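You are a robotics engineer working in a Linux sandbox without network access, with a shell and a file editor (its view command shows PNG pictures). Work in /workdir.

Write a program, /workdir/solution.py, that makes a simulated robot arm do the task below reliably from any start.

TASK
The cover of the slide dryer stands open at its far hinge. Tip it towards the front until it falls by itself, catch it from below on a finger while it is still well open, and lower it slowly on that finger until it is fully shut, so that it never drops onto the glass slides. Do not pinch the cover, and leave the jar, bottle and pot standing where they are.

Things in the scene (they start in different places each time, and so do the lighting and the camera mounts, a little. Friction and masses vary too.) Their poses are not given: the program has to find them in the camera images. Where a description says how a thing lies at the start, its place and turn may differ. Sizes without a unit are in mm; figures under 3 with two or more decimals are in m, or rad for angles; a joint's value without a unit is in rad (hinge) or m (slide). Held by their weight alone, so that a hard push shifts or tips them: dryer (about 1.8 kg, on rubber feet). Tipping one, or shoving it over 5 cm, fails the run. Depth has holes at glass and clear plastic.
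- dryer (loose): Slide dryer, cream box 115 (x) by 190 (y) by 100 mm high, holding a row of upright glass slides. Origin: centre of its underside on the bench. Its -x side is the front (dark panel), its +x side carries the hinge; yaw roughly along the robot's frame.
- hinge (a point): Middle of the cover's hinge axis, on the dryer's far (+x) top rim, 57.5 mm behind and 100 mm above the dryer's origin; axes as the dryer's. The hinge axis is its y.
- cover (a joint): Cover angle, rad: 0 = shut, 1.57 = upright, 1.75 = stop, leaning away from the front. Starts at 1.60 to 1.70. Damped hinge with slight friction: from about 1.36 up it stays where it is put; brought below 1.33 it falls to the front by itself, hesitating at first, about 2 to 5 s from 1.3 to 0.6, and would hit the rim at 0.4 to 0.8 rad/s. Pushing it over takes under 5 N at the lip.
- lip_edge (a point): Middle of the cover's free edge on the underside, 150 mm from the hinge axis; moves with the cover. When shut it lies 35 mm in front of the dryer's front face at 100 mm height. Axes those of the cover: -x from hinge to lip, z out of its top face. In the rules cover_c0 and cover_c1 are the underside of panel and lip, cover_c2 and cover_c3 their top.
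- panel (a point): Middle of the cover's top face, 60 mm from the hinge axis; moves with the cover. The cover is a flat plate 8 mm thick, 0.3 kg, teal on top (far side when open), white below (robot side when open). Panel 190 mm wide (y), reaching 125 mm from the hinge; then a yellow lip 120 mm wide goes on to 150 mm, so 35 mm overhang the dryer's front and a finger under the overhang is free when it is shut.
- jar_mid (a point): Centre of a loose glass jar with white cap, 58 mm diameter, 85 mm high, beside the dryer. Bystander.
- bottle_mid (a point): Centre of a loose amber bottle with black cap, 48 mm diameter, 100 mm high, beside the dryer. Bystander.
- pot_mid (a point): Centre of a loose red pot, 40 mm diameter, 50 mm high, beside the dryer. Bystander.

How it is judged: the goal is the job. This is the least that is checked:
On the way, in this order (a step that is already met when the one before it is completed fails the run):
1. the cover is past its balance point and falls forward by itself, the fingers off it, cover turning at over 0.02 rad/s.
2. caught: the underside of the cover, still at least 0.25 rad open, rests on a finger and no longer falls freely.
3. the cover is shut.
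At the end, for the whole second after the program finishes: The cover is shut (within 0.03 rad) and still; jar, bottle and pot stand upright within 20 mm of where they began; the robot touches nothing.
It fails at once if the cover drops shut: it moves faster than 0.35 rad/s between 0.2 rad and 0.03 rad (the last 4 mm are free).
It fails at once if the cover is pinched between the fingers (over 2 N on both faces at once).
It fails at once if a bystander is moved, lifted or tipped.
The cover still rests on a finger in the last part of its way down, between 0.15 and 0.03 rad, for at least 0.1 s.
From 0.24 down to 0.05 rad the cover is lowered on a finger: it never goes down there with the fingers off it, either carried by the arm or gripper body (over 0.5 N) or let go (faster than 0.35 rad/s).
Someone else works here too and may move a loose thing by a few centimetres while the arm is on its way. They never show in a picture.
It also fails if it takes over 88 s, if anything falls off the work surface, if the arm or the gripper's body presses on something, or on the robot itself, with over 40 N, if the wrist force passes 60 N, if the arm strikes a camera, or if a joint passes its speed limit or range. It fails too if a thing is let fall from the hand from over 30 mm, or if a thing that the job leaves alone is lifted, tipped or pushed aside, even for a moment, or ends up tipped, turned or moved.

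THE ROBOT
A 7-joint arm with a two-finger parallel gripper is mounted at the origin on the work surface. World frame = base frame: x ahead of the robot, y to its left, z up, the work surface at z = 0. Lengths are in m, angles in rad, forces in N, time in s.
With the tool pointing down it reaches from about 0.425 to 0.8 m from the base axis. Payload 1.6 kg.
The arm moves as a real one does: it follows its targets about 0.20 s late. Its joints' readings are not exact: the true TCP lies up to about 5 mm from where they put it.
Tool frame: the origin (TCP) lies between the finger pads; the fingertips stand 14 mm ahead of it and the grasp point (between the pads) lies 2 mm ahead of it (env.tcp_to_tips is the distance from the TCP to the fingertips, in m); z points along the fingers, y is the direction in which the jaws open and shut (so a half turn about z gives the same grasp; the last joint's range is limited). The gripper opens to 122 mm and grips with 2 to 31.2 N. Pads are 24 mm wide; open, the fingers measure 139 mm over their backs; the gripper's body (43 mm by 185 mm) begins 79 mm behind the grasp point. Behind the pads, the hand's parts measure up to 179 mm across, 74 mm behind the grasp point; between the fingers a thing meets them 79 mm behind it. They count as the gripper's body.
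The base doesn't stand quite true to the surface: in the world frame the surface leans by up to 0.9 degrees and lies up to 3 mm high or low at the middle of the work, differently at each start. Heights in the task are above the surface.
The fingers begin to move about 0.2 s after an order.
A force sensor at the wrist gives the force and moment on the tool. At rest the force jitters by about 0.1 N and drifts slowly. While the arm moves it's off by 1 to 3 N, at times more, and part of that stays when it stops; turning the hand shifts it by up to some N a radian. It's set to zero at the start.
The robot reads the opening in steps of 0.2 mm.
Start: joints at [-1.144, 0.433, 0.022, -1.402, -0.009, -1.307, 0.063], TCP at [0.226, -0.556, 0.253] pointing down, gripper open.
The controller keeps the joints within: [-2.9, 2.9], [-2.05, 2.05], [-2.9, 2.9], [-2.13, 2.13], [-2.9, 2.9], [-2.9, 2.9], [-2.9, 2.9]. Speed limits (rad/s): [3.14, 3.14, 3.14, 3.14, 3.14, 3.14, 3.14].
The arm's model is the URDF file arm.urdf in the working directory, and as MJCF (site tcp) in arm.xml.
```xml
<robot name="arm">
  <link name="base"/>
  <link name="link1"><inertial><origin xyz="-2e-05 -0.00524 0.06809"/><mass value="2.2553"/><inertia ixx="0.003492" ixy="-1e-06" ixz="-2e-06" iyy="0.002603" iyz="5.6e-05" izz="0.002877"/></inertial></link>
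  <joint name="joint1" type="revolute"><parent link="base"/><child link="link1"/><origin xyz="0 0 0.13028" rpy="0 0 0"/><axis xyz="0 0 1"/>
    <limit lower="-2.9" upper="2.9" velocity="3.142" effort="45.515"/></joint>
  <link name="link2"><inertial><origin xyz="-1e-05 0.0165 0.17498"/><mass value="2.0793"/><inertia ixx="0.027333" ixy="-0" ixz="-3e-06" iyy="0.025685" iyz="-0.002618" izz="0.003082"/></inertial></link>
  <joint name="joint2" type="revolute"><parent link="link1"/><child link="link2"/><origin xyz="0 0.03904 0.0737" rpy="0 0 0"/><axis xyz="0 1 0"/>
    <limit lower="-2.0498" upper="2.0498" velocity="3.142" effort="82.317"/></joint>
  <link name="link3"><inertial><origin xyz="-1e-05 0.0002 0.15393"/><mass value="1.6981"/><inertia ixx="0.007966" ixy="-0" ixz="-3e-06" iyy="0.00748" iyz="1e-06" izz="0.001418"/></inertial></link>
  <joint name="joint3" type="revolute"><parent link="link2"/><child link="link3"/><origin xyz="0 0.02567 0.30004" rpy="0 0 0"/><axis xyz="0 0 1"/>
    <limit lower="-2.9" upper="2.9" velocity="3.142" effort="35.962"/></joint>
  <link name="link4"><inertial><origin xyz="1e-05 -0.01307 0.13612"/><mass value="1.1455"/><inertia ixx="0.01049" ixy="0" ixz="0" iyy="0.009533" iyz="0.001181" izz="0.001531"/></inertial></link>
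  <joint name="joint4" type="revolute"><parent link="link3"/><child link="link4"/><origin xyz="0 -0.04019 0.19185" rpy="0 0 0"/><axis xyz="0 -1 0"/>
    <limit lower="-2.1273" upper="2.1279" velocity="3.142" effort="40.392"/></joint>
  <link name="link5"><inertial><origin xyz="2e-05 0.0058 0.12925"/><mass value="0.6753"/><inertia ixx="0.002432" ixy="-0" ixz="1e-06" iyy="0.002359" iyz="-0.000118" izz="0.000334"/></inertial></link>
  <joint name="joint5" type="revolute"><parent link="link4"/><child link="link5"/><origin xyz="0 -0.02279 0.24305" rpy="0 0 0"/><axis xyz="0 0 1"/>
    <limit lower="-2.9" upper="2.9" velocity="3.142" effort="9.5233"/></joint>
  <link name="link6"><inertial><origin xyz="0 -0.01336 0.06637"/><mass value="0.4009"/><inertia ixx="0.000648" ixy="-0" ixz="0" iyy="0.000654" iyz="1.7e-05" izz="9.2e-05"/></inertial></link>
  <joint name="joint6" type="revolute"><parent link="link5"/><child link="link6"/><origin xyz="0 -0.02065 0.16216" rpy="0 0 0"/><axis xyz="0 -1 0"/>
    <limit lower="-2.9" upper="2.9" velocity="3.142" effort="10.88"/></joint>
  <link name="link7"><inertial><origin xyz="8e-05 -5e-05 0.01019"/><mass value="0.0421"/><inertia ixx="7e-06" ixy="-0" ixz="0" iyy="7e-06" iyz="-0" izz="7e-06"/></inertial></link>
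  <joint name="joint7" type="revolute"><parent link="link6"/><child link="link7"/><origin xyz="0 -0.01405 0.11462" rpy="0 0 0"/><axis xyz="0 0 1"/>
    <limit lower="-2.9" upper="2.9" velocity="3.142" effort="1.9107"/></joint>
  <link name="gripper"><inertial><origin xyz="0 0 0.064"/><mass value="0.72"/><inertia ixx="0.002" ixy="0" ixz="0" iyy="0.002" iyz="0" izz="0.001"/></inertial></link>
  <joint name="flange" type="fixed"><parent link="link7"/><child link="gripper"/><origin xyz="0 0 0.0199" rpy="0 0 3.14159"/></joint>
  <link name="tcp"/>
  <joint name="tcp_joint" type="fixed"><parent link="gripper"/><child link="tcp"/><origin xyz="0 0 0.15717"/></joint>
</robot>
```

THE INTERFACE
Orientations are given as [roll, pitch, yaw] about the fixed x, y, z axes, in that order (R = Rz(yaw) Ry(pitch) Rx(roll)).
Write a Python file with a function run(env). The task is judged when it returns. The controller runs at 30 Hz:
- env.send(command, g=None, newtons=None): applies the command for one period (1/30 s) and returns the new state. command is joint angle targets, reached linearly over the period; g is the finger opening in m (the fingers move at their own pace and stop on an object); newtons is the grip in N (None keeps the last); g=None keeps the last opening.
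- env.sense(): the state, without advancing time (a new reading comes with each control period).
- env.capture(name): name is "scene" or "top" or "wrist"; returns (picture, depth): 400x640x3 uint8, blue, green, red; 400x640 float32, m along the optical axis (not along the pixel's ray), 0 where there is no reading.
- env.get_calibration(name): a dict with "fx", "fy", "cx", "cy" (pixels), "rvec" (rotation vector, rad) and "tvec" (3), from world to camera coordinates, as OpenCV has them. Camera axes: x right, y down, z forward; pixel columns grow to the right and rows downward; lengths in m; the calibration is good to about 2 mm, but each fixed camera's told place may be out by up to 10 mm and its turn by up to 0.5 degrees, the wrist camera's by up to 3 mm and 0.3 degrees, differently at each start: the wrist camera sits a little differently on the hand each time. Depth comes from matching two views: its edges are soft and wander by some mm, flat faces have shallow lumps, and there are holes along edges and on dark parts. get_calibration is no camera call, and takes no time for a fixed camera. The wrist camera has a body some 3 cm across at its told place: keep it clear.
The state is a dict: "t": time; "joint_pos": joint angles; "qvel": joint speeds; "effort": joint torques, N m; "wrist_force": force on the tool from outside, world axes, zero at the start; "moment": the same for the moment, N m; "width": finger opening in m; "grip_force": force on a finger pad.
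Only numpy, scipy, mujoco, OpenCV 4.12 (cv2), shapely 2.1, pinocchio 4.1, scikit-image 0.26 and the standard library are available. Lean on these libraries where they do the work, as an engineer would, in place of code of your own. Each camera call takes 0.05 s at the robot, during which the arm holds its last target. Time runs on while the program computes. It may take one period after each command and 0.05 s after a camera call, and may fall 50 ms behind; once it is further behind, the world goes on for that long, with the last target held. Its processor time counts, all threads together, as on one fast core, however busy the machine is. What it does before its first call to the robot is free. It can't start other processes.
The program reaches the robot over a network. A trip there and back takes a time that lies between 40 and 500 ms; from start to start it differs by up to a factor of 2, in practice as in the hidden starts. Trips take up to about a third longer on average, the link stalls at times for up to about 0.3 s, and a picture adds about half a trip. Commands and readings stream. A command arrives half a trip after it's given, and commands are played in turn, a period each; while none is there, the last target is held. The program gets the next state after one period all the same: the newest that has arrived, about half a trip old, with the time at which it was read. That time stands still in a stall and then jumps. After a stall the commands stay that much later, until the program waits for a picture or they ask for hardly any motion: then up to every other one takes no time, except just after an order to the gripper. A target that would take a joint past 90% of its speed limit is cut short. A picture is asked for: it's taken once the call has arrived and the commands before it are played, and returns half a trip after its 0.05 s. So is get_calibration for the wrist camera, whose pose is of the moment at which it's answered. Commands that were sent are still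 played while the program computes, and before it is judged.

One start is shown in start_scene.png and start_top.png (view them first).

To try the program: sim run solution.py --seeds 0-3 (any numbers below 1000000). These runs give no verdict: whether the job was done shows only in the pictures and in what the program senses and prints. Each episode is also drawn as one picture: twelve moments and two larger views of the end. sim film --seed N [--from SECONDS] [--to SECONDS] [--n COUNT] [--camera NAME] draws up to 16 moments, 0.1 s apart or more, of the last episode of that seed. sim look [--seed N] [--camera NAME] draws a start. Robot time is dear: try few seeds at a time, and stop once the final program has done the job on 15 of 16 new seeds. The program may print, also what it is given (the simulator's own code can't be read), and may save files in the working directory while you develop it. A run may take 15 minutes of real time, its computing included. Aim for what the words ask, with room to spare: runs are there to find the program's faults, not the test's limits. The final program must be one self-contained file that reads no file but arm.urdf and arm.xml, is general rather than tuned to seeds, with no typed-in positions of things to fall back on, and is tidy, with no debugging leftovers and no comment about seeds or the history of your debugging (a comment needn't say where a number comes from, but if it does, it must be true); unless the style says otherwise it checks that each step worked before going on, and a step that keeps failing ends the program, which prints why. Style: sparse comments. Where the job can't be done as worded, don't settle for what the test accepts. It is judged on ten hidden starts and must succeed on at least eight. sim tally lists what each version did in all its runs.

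View /workdir/start_scene.png

View /workdir/start_top.png

```bash
cd /workdir; ls -la; cat arm.xml; sim --help; nproc
```

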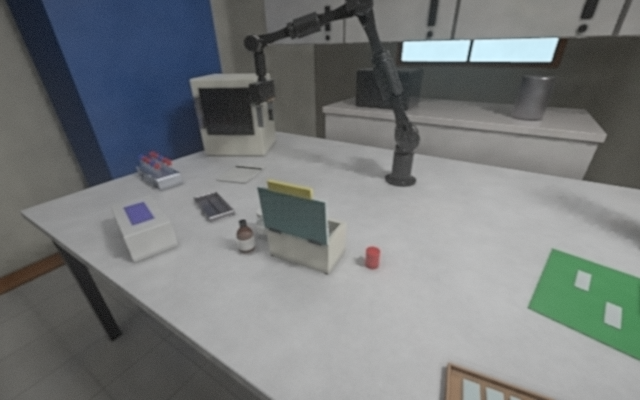

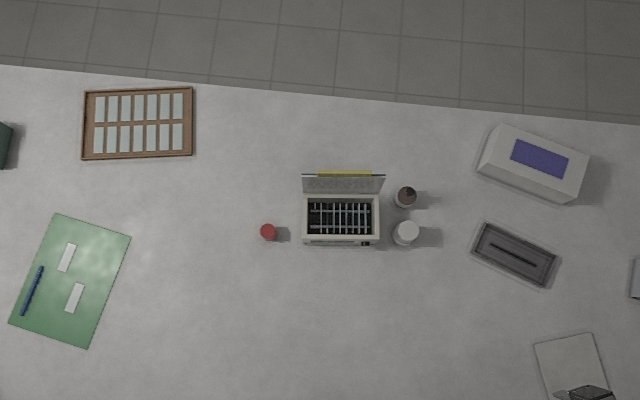

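```text
total 604
drwxr-xr-x  3 agent agent   4096 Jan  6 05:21 .
drwxr-xr-x 23 root  root    4096 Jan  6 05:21 ..
-rw-r--r--  1 agent agent   3451 Jan  1  1970 arm.urdf
-rw-r--r--  1 agent agent   2393 Jan  1  1970 arm.xml
drwxr-xr-x  2 agent agent   4096 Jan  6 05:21 pics
-rw-r--r--  1 agent agent 302809 Jan  1  1970 start_scene.png
-rw-r--r--  1 agent agent 292865 Jan  1  1970 start_top.png
<mujoco model="arm">
  <compiler angle="radian" eulerseq="XYZ"/>
  <worldbody>
    <body name="link1" pos="0 0 0.13028" euler="0 0 0">
      <joint name="joint1" axis="0 0 1" range="-2.9 2.9" armature="0.234"/>
      <inertial pos="-2e-05 -0.00524 0.06809" mass="2.2553" fullinertia="0.003492 0.002603 0.002877 -1e-06 -2e-06 5.6e-05"/>
      <body name="link2" pos="0 0.03904 0.0737" euler="0 0 0">
        <joint name="joint2" axis="0 1 0" range="-2.0498 2.0498" armature="0.406"/>
        <inertial pos="-1e-05 0.0165 0.17498" mass="2.0793" fullinertia="0.027333 0.025685 0.003082 -0 -3e-06 -0.002618"/>
        <body name="link3" pos="0 0.02567 0.30004" euler="0 0 0">
          <joint name="joint3" axis="0 0 1" range="-2.9 2.9" armature="0.0949"/>
          <inertial pos="-1e-05 0.0002 0.15393" mass="1.6981" fullinertia="0.007966 0.00748 0.001418 -0 -3e-06 1e-06"/>
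          <body name="link4" pos="0 -0.04019 0.19185" euler="0 0 0">
            <joint name="joint4" axis="0 -1 0" range="-2.1273 2.1279" armature="0.101"/>
            <inertial pos="1e-05 -0.01307 0.13612" mass="1.1455" fullinertia="0.01049 0.009533 0.001531 0 0 0.001181"/>
            <body name="link5" pos="0 -0.02279 0.24305" euler="0 0 0">
              <joint name="joint5" axis="0 0 1" range="-2.9 2.9" armature="0.0191"/>
              <inertial pos="2e-05 0.0058 0.12925" mass="0.6753" fullinertia="0.002432 0.002359 0.000334 -0 1e-06 -0.000118"/>
              <body name="link6" pos="0 -0.02065 0.16216" euler="0 0 0">
                <joint name="joint6" axis="0 -1 0" range="-2.9 2.9" armature="0.0193"/>
                <inertial pos="0 -0.01336 0.06637" mass="0.4009" fullinertia="0.000648 0.000654 9.2e-05 -0 0 1.7e-05"/>
                <body name="link7" pos="0 -0.01405 0.11462" euler="0 0 0">
                  <joint name="joint7" axis="0 0 1" range="-2.9 2.9" armature="0.00217"/>
                  <inertial pos="8e-05 -5e-05 0.01019" mass="0.0421" fullinertia="7e-06 7e-06 7e-06 -0 0 -0"/>
                  <body name="gripper" pos="0 0 0.0199" euler="0 0 3.14159">
                    <inertial pos="0 0 0.064" mass="0.72" diaginertia="0.002 0.002 0.001"/>
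                    <site name="tcp" pos="0 0 0.15717"/>
                  </body>
                </body>
              </body>
            </body>
          </body>
        </body>
      </body>
    </body>
  </worldbody>
</mujoco>usage: sim [-h] {run,look,film,tally} ...

positional arguments:
  {run,look,film,tally}

options:
  -h, --help            show this help message and exit
4
```

```bash
cd /workdir; for c in run look film tally; do sim $c --help; done; sim look --seed 1 --camera wrist; sim look --seed 1; sim look --seed 2; ls pics; python -c "import matplotlib; print(matplotlib.__version__)"
```

```text
usage: sim run [-h] [--seeds SEEDS] [--film] program

positional arguments:
  program

options:
  -h, --help     show this help message and exit
  --seeds SEEDS
  --film
usage: sim look [-h] [--seed SEED] [--camera CAMERA]

options:
  -h, --help       show this help message and exit
  --seed SEED
  --camera CAMERA
usage: sim film [-h] [--seed SEED] [--from START] [--to STOP] [--n N]
                [--camera CAMERA]

options:
  -h, --help       show this help message and exit
  --seed SEED
  --from START
  --to STOP
  --n N
  --camera CAMERA
usage: sim tally [-h] [program]

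positional arguments:
  program

options:
  -h, --help  show this help message and exit
picture: /workdir/pics/look_1.png
picture: /workdir/pics/look_2.png
picture: /workdir/pics/look_3.png
look_1.png
look_2.png
look_3.png
Traceback (most recent call last):
  File "<string>", line 1, in <module>
    import matplotlib; print(matplotlib.__version__)
    ^^^^^^^^^^^^^^^^^
ModuleNotFoundError: No module named 'matplotlib'
```

View /workdir/pics/look_1.png

View /workdir/pics/look_2.png

View /workdir/pics/look_3.png

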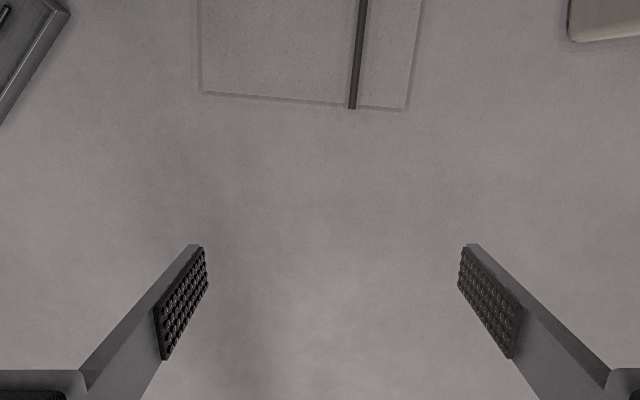

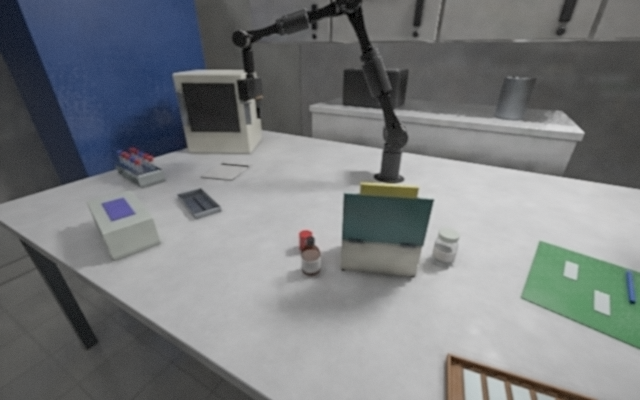

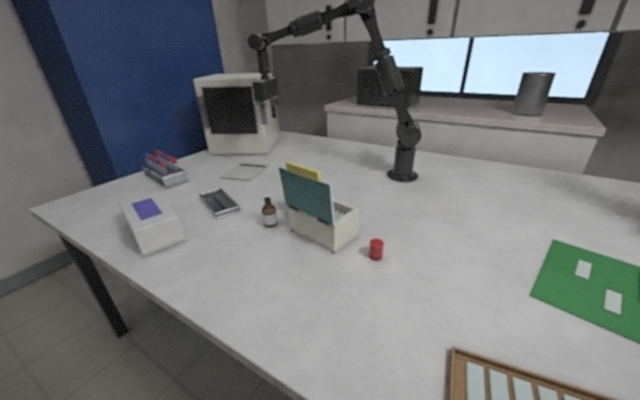

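```bash
cd /workdir; mkdir -p dev data; cat > dev/p0.py <<'E'
import numpy as np, pickle, time
def run(env):
    s=env.sense(); print(s, env.tcp_to_tips)
    d={'s':s}
    for n in ('scene','top','wrist'):
        d[n]=(env.capture(n),env.get_calibration(n)); print(n,d[n][1],env.sense()['t'])
    q=np.array(s['joint_pos'])
    for i in range(45): s=env.send(q,g=0.0)
    d['wrist2']=(env.capture('wrist'),env.get_calibration('wrist'))
    print(s)
    pickle.dump(d,open('data/p0_%d.pkl'%(time.time()*1000),'wb'))
E
sim run dev/p0.py --seeds 0-2; ls data
```

```text
seed 0: ran (4.39 s)
  peaks (forces smoothed over 0.04 s; joint_speed as a share of its limit): {'wrist_N': 0.09, 'joint_speed': 0.01}
  printed:
    {'t': 0.0, 'joint_pos': array([-1.13953463,  0.43318485,  0.02577178, -1.40938789, -0.00597461,
           -1.30500331,  0.06615827]), 'qvel': array([-0.00459068, -0.00392303, -0.00426566, -0.00057491, -0.00113699,
            0.00629873,  0.00183366]), 'effort': array([-2.51170919e-01, -2.57768991e+01, -1.03657513e+00,  7.80763767e+00,
           -3.98490090e-01, -1.90255725e-01,  8.06475709e-03]), 'wrist_force': array([0., 0., 0.]), 'moment': array([-0.00226031, -0.00146205, -0.00339986]), 'grip_force': 0.0, 'width': 0.121923} 0.014
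    scene {'fx': 286.73011008904746, 'fy': 286.73011008904746, 'cx': 321.04372271336365, 'cy': 204.54362534705274, 'rvec': array([ 1.13545404,  2.0676882 , -1.17771124]), 'tvec': array([ 0.33284697, -0.12255392,  1.29348472])} 0.2333
    top {'fx': 489.96839006660133, 'fy': 489.96839006660133, 'cx': 315.16606993796034, 'cy': 200.5284430471717, 'rvec': array([ 2.077505  , -2.13991102,  0.21059891]), 'tvec': array([-6.58859814e-04,  6.63054316e-01,  1.17204025e+00])} 0.5417
    wrist {'fx': 345.75301362635116, 'fy': 345.75301362635116, 'cx': 319.4941676371656, 'cy': 195.34623777754234, 'rvec': array([-0.59398508,  2.99028519,  0.473475  ]), 'tvec': array([0.01034042, 0.52986859, 0.57677248])} 1.025
    {'t': 2.525, 'joint_pos': array([-1.13955758,  0.43296179,  0.02573116, -1.40941732, -0.00571608,
           -1.30499478,  0.06649556]), 'qvel': array([-0.00264407,  0.00221986,  0.00068511,  0.00437526, -0.00192087,
           -0.00116398,  0.00274128]), 'effort': array([ 9.28753725e-01, -2.43544905e+01, -1.30155740e-01,  5.96699494e+00,
           -2.66894297e-01,  1.12348721e-01, -6.49244380e-03]), 'wrist_force': array([-0.05100178,  0.05842588, -0.19760853]), 'moment': array([ 0.00406692,  0.00534143, -0.00534524]), 'grip_force': 0.0, 'width': 0.000513}
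seed 1: ran (5.03 s)
  peaks (forces smoothed over 0.04 s; joint_speed as a share of its limit): {'wrist_N': 0.24, 'joint_speed': 0.0}
  printed:
    {'t': 0.0, 'joint_pos': array([-1.14787097,  0.43317636,  0.02554574, -1.40933598, -0.00613028,
           -1.30495268,  0.06345464]), 'qvel': array([ 0.0013379 , -0.00225498,  0.00609557,  0.00332734,  0.00170377,
            0.00381587, -0.00641834]), 'effort': array([ 7.05054667e-02, -2.58303957e+01, -9.24372159e-01,  7.75916374e+00,
           -3.82584029e-01, -2.79162898e-01,  3.42786533e-03]), 'wrist_force': array([0., 0., 0.]), 'moment': array([ 0.00335501, -0.00767612,  0.00227106]), 'grip_force': 0.0, 'width': 0.121923} 0.014
    scene {'fx': 286.73011008904746, 'fy': 286.73011008904746, 'cx': 321.04372271336365, 'cy': 204.54362534705274, 'rvec': array([ 1.15577743,  1.99900382, -1.19926748]), 'tvec': array([ 0.30459775, -0.12374611,  1.28441607])} 0.3
    top {'fx': 489.96839006660133, 'fy': 489.96839006660133, 'cx': 315.16606993796034, 'cy': 200.5284430471717, 'rvec': array([ 2.06751594, -2.15467959,  0.20800372]), 'tvec': array([0.02788295, 0.65482312, 1.19352903])} 0.725
    wrist {'fx': 345.75301362635116, 'fy': 345.75301362635116, 'cx': 319.4941676371656, 'cy': 195.34623777754234, 'rvec': array([-0.58584035,  2.99273531,  0.4735993 ]), 'tvec': array([0.00869056, 0.52996652, 0.57674877])} 1.4083
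    {'t': 2.9083, 'joint_pos': array([-1.14773881,  0.43295475,  0.02566978, -1.40931935, -0.00601884,
           -1.30493805,  0.0634047 ]), 'qvel': array([ 0.00060984, -0.00325997,  0.00430629,  0.00060614,  0.0021524 ,
            0.002041  , -0.00130549]), 'effort': array([-1.53016990e+00, -2.45800887e+01, -4.12610313e-01,  5.86290364e+00,
           -4.16467646e-02,  1.24566398e-02,  4.23822750e-02]), 'wrist_force': array([ 0.03152534,  0.08500326, -0.07507136]), 'moment': array([ 0.00375672, -0.00335318,  0.00441884]), 'grip_force': 0.0, 'width': 0.000513}
seed 2: ran (4.58 s)
  peaks (forces smoothed over 0.04 s; joint_speed as a share of its limit): {'wrist_N': 0.24, 'joint_speed': 0.01}
  printed:
    {'t': 0.0, 'joint_pos': array([-1.13961974,  0.43320363,  0.02577672, -1.40941878, -0.00400606,
           -1.30583907,  0.06640064]), 'qvel': array([ 2.86069988e-03, -1.17624192e-03,  2.68022888e-03, -2.62605799e-03,
            1.70346504e-03,  1.51710113e-03, -2.90823012e-05]), 'effort': array([-3.25825281e-01, -2.57688383e+01, -9.34885894e-01,  7.82429532e+00,
           -3.78502755e-01, -1.88271123e-01,  3.75857564e-03]), 'wrist_force': array([0., 0., 0.]), 'moment': array([ 0.00084495,  0.00440815, -0.00240085]), 'grip_force': 0.0, 'width': 0.121923} 0.014
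    scene {'fx': 286.73011008904746, 'fy': 286.73011008904746, 'cx': 321.04372271336365, 'cy': 204.54362534705274, 'rvec': array([ 1.14817381,  2.06413054, -1.21750258]), 'tvec': array([ 0.35831443, -0.13860311,  1.29474721])} 0.2417
    top {'fx': 489.96839006660133, 'fy': 489.96839006660133, 'cx': 315.16606993796034, 'cy': 200.5284430471717, 'rvec': array([ 1.99265635, -2.2183099 ,  0.23052268]), 'tvec': array([0.0522311 , 0.66472206, 1.19205753])} 0.5833
    wrist {'fx': 345.75301362635116, 'fy': 345.75301362635116, 'cx': 319.4941676371656, 'cy': 195.34623777754234, 'rvec': array([-0.5938695 ,  2.99188445,  0.47592317]), 'tvec': array([0.01190732, 0.52917535, 0.57707804])} 1.1333
    {'t': 2.625, 'joint_pos': array([-1.1395286 ,  0.43295628,  0.02588254, -1.40942973, -0.00371785,
           -1.30583588,  0.06673003]), 'qvel': array([ 0.00234581,  0.00033052, -0.00019587, -0.00014773, -0.00307852,
           -0.00222213,  0.00058333]), 'effort': array([ 4.58488257e-01, -2.42262211e+01, -3.32559665e-01,  5.96940135e+00,
           -7.16568342e-01,  1.34026413e-03,  4.90895336e-03]), 'wrist_force': array([ 0.01205567, -0.11296746,  0.06895456]), 'moment': array([ 0.0079812 , -0.00533037,  0.00667952]), 'grip_force': 0.0, 'width': 0.000513}
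seed 0 drawn, picture: /workdir/pics/film_3_0.png
seed 1 drawn, picture: /workdir/pics/film_3_1.png
seed 2 drawn, picture: /workdir/pics/film_3_2.png
3 run
p0_1799212924690.pkl
p0_1799212924727.pkl
p0_1799212924795.pkl
```

```bash
cd /workdir; cat > dev/u.py <<'E'
import numpy as np, cv2, pickle, glob, mujoco
np.set_printoptions(precision=4,suppress=True,linewidth=150)
m=mujoco.MjModel.from_xml_path('arm.xml'); D=mujoco.MjData(m)
def fk(q):
    D.qpos[:]=q; mujoco.mj_kinematics(m,D); return D.site_xpos[0].copy(), D.site_xmat[0].reshape(3,3).copy()
def cloud(dep,c):
    v,u=np.mgrid[:400,:640]
    P=np.stack([(u-c['cx'])/c['fx']*dep,(v-c['cy'])/c['fy']*dep,dep],-1)
    R=cv2.Rodrigues(np.array(c['rvec']))[0]
    return (P-c['tvec'])@R
def campose(c):
    R=cv2.Rodrigues(np.array(c['rvec']))[0]; return -R.T@c['tvec'],R.T
def dcol(d,lo,hi):
    o=cv2.applyColorMap(np.clip((d-lo)/(hi-lo)*255,0,255).astype(np.uint8),cv2.COLORMAP_TURBO); return o
E
cat > dev/a0.py <<'E'
from u import *
rows=[]
for f in sorted(glob.glob('data/p0*')):
    d=pickle.load(open(f,'rb'))
    p,R=fk(d['s']['joint_pos']); print(p,R)
    for n in('scene','top','wrist'):
        cp,cR=campose(d[n][1]); print(n,cp)
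    print('cam in tool',R.T@(cp-p),'\n',R.T@cR)
    r=[]
    for n in ('scene','top'):
        (im,dep),c=d[n]; P=cloud(dep,c); z=dcol(P[...,2],-.02,.27); z[dep==0]=0
        r+=[cv2.resize(x[130:300,230:470],None,fx=2,fy=2,interpolation=0) for x in(im,z)]
    rows.append(np.hstack(r))
    (im,dep),c=d['top'];P=cloud(dep,c);h=cv2.cvtColor(im,cv2.COLOR_BGR2HSV)
    k=(h[...,0]>20)&(h[...,0]<36)&(h[...,1]>120)&(dep>0)&(P[...,2]>.15);print(k.sum(),np.median(P[k],0))
cv2.imwrite('pics/a.png',np.vstack(rows))
r=[]
for n in('wrist','wrist2'):
    (im,dep),c=d[n]; z=dcol(dep,0.05,.4); z[dep==0]=0; r.append(np.hstack([im,z]))
    P=(cloud(dep,c)-p)@R; k=(dep>0)&(P[...,2]<.03)
    print(n,k.sum())
    for z0 in np.arange(-.08,.02,.005):
        kk=k&(P[...,2]>z0)&(P[...,2]<z0+.005)&(P[...,1]>0)
        if kk.sum()>3: print(round(z0,3),kk.sum(),np.percentile(P[kk][:,0],[2,98]),np.percentile(P[kk][:,1],[2,98]))
cv2.imwrite('pics/b.png',np.vstack(r))
E
PYTHONPATH=dev python dev/a0.py
```

View /workdir/pics/a.png

View /workdir/pics/b.png

View /workdir/pics/film_3_0.png

```text
Traceback (most recent call last):
  File "/workdir/dev/a0.py", line 1, in <module>
    from u import *
  File "/workdir/dev/u.py", line 1, in <module>
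    import numpy as np, cv2, pickle, glob, mujoco
ModuleNotFoundError: No module named 'cv2'
```

```text
The path /workdir/pics/a.png does not exist. Please provide a valid path.
```

```text
The path /workdir/pics/b.png does not exist. Please provide a valid path.
```

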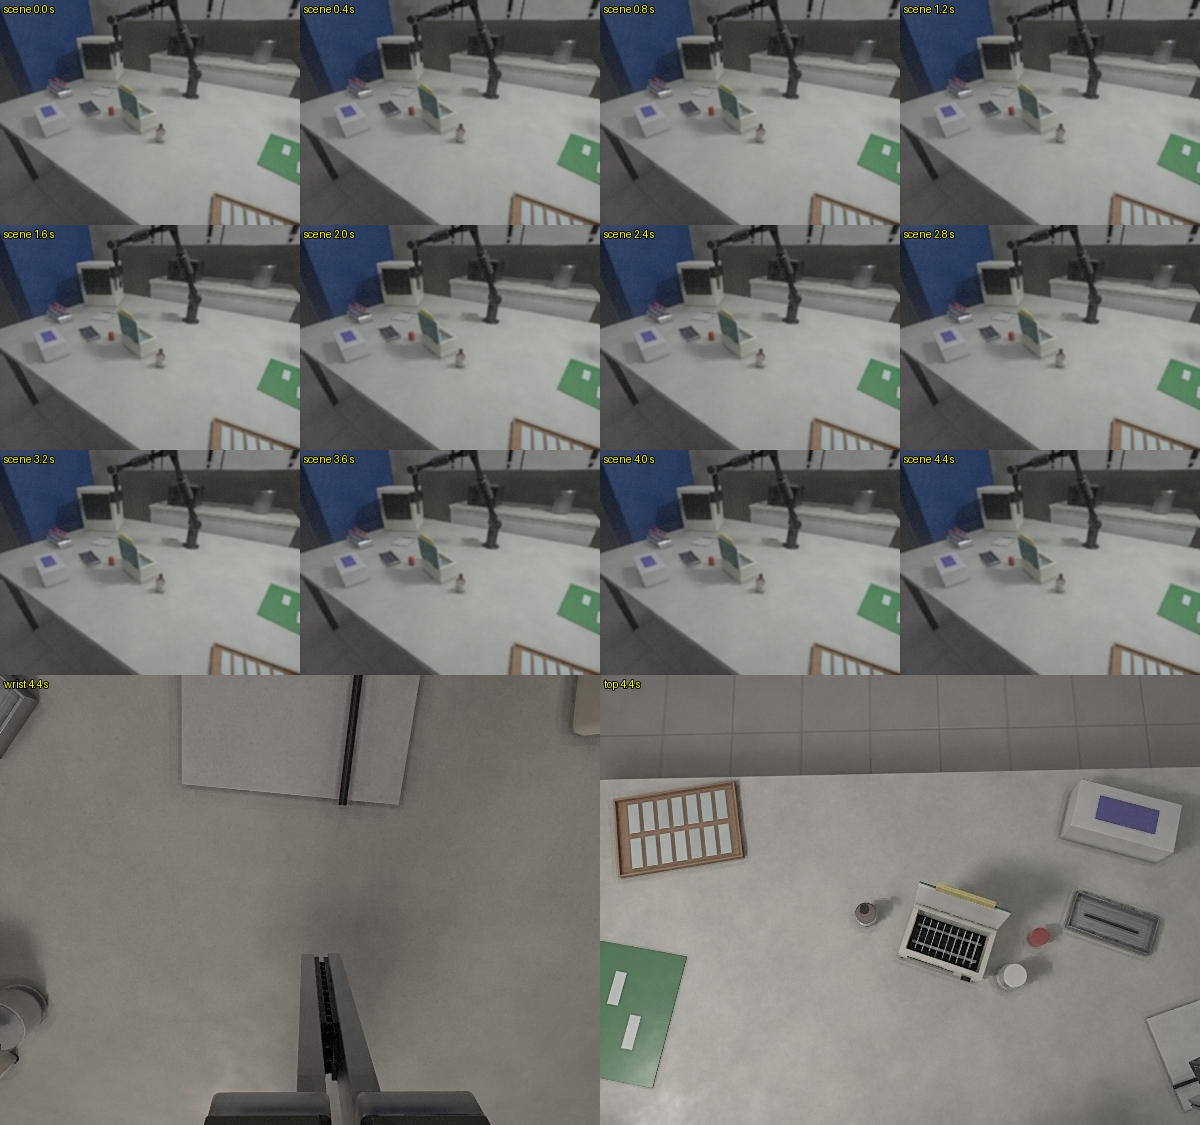

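```bash
cd /workdir; python dev/a0.py
```

View /workdir/pics/a.png

View /workdir/pics/b.png

```text
[ 0.2304 -0.5515  0.2492] [[ 0.3803 -0.9249  0.002 ]
 [-0.9248 -0.3803  0.0075]
 [-0.0062 -0.0047 -1.    ]]
scene [1.184  0.3315 0.5358]
top [ 0.4078 -0.0262  1.2831]
wrist [ 0.2681 -0.6269  0.3855]
cam in tool [ 0.0833 -0.0068 -0.1368] 
 [[ 0.0014 -0.9532 -0.3022]
 [ 1.      0.0012  0.0006]
 [-0.0002 -0.3022  0.9532]]
0 [nan nan nan]
[ 0.2308 -0.551   0.2491] [[ 0.3795 -0.9252  0.0033]
 [-0.9252 -0.3795  0.0091]
 [-0.0072 -0.0065 -1.    ]]
scene [1.2005 0.34   0.5168]
top [ 0.3965 -0.0019  1.307 ]
wrist [ 0.2684 -0.6266  0.3853]
cam in tool [ 0.0833 -0.007  -0.1368] 
 [[ 0.0016 -0.9532 -0.3022]
 [ 1.      0.0015  0.0005]
 [ 0.     -0.3022  0.9532]]
0 [nan nan nan]
[ 0.2257 -0.5535  0.2492] [[ 0.3749 -0.927   0.0019]
 [-0.927  -0.3749  0.0073]
 [-0.006  -0.0044 -1.    ]]
scene [1.1944 0.3161 0.4809]
top [ 0.4012 -0.0023  1.3012]
wrist [ 0.2631 -0.629   0.3856]
cam in tool [ 0.0833 -0.007  -0.1368] 
 [[ 0.0016 -0.9532 -0.3022]
 [ 1.      0.0015  0.0005]
 [-0.     -0.3022  0.9532]]
0 [nan nan nan]
wrist 22434
-0.08 136 [0.015  0.0194] [0.0625 0.066 ]
-0.075 779 [0.0101 0.0192] [0.0626 0.0684]
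-0.07 571 [0.0047 0.0175] [0.0626 0.07  ]
-0.065 902 [-0.0001  0.0123] [0.0625 0.0697]
-0.06 977 [-0.0054  0.0121] [0.0626 0.072 ]
-0.055 997 [-0.0096  0.0121] [0.0627 0.0709]
-0.05 907 [-0.0113  0.0121] [0.0627 0.0741]
-0.045 879 [-0.012   0.0118] [0.0625 0.0734]
-0.04 831 [-0.0133  0.0119] [0.0612 0.0719]
-0.035 839 [-0.0151  0.0122] [0.0602 0.074 ]
-0.03 626 [-0.0156  0.0121] [0.0604 0.0831]
-0.025 539 [-0.0208  0.0121] [0.0603 0.0759]
-0.02 472 [-0.018   0.0117] [0.0602 0.0759]
-0.015 426 [-0.0178  0.0121] [0.0603 0.0835]
-0.01 382 [-0.0188  0.0118] [0.0602 0.0779]
-0.005 318 [-0.0278  0.0114] [0.0603 0.0806]
0.0 294 [-0.016   0.0111] [0.0604 0.0739]
0.005 266 [-0.0186  0.0116] [0.0605 0.0727]
0.01 83 [-0.0264  0.0113] [0.0612 0.0736]
0.015 41 [-0.0569  0.0095] [0.0633 0.0969]
wrist2 13011
-0.08 1499 [0.0162 0.0194] [0.0034 0.027 ]
-0.075 1660 [0.014  0.0193] [0.0025 0.0273]
-0.07 233 [0.0058 0.0177] [0.0023 0.0316]
-0.065 287 [0.001  0.0132] [0.0023 0.0311]
-0.06 404 [-0.0019  0.0121] [0.0024 0.0289]
-0.055 363 [-0.0063  0.0121] [0.0022 0.0126]
-0.05 344 [-0.0089  0.0122] [0.0021 0.0257]
-0.045 278 [-0.0097  0.0122] [0.0021 0.0153]
-0.04 380 [-0.0154  0.0121] [0.0012 0.0248]
-0.035 361 [-0.0171  0.0122] [0.0001 0.0147]
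-0.03 189 [-0.0202  0.0118] [0.0003 0.0163]
-0.025 159 [-0.0274  0.0118] [0.0002 0.0133]
-0.02 166 [-0.0326  0.0122] [0.0001 0.0256]
-0.015 137 [-0.0355  0.012 ] [0.0002 0.0192]
-0.01 119 [-0.0432  0.0116] [0.0002 0.0276]
-0.005 127 [-0.0445  0.0121] [0.0004 0.0138]
0.0 94 [-0.0194  0.0123] [0.0004 0.0131]
0.005 75 [-0.0049  0.0123] [0.0004 0.0117]
0.01 34 [-0.0583  0.012 ] [0.0008 0.0374]
0.015 18 [-0.0446  0.0099] [0.0009 0.0223]
numpy/_core/fromnumeric.py:3860: RuntimeWarning: Mean of empty slice.
  return _methods._mean(a, axis=axis, dtype=dtype,
numpy/_core/_methods.py:136: RuntimeWarning: invalid value encountered in divide
  ret = um.true_divide(
```

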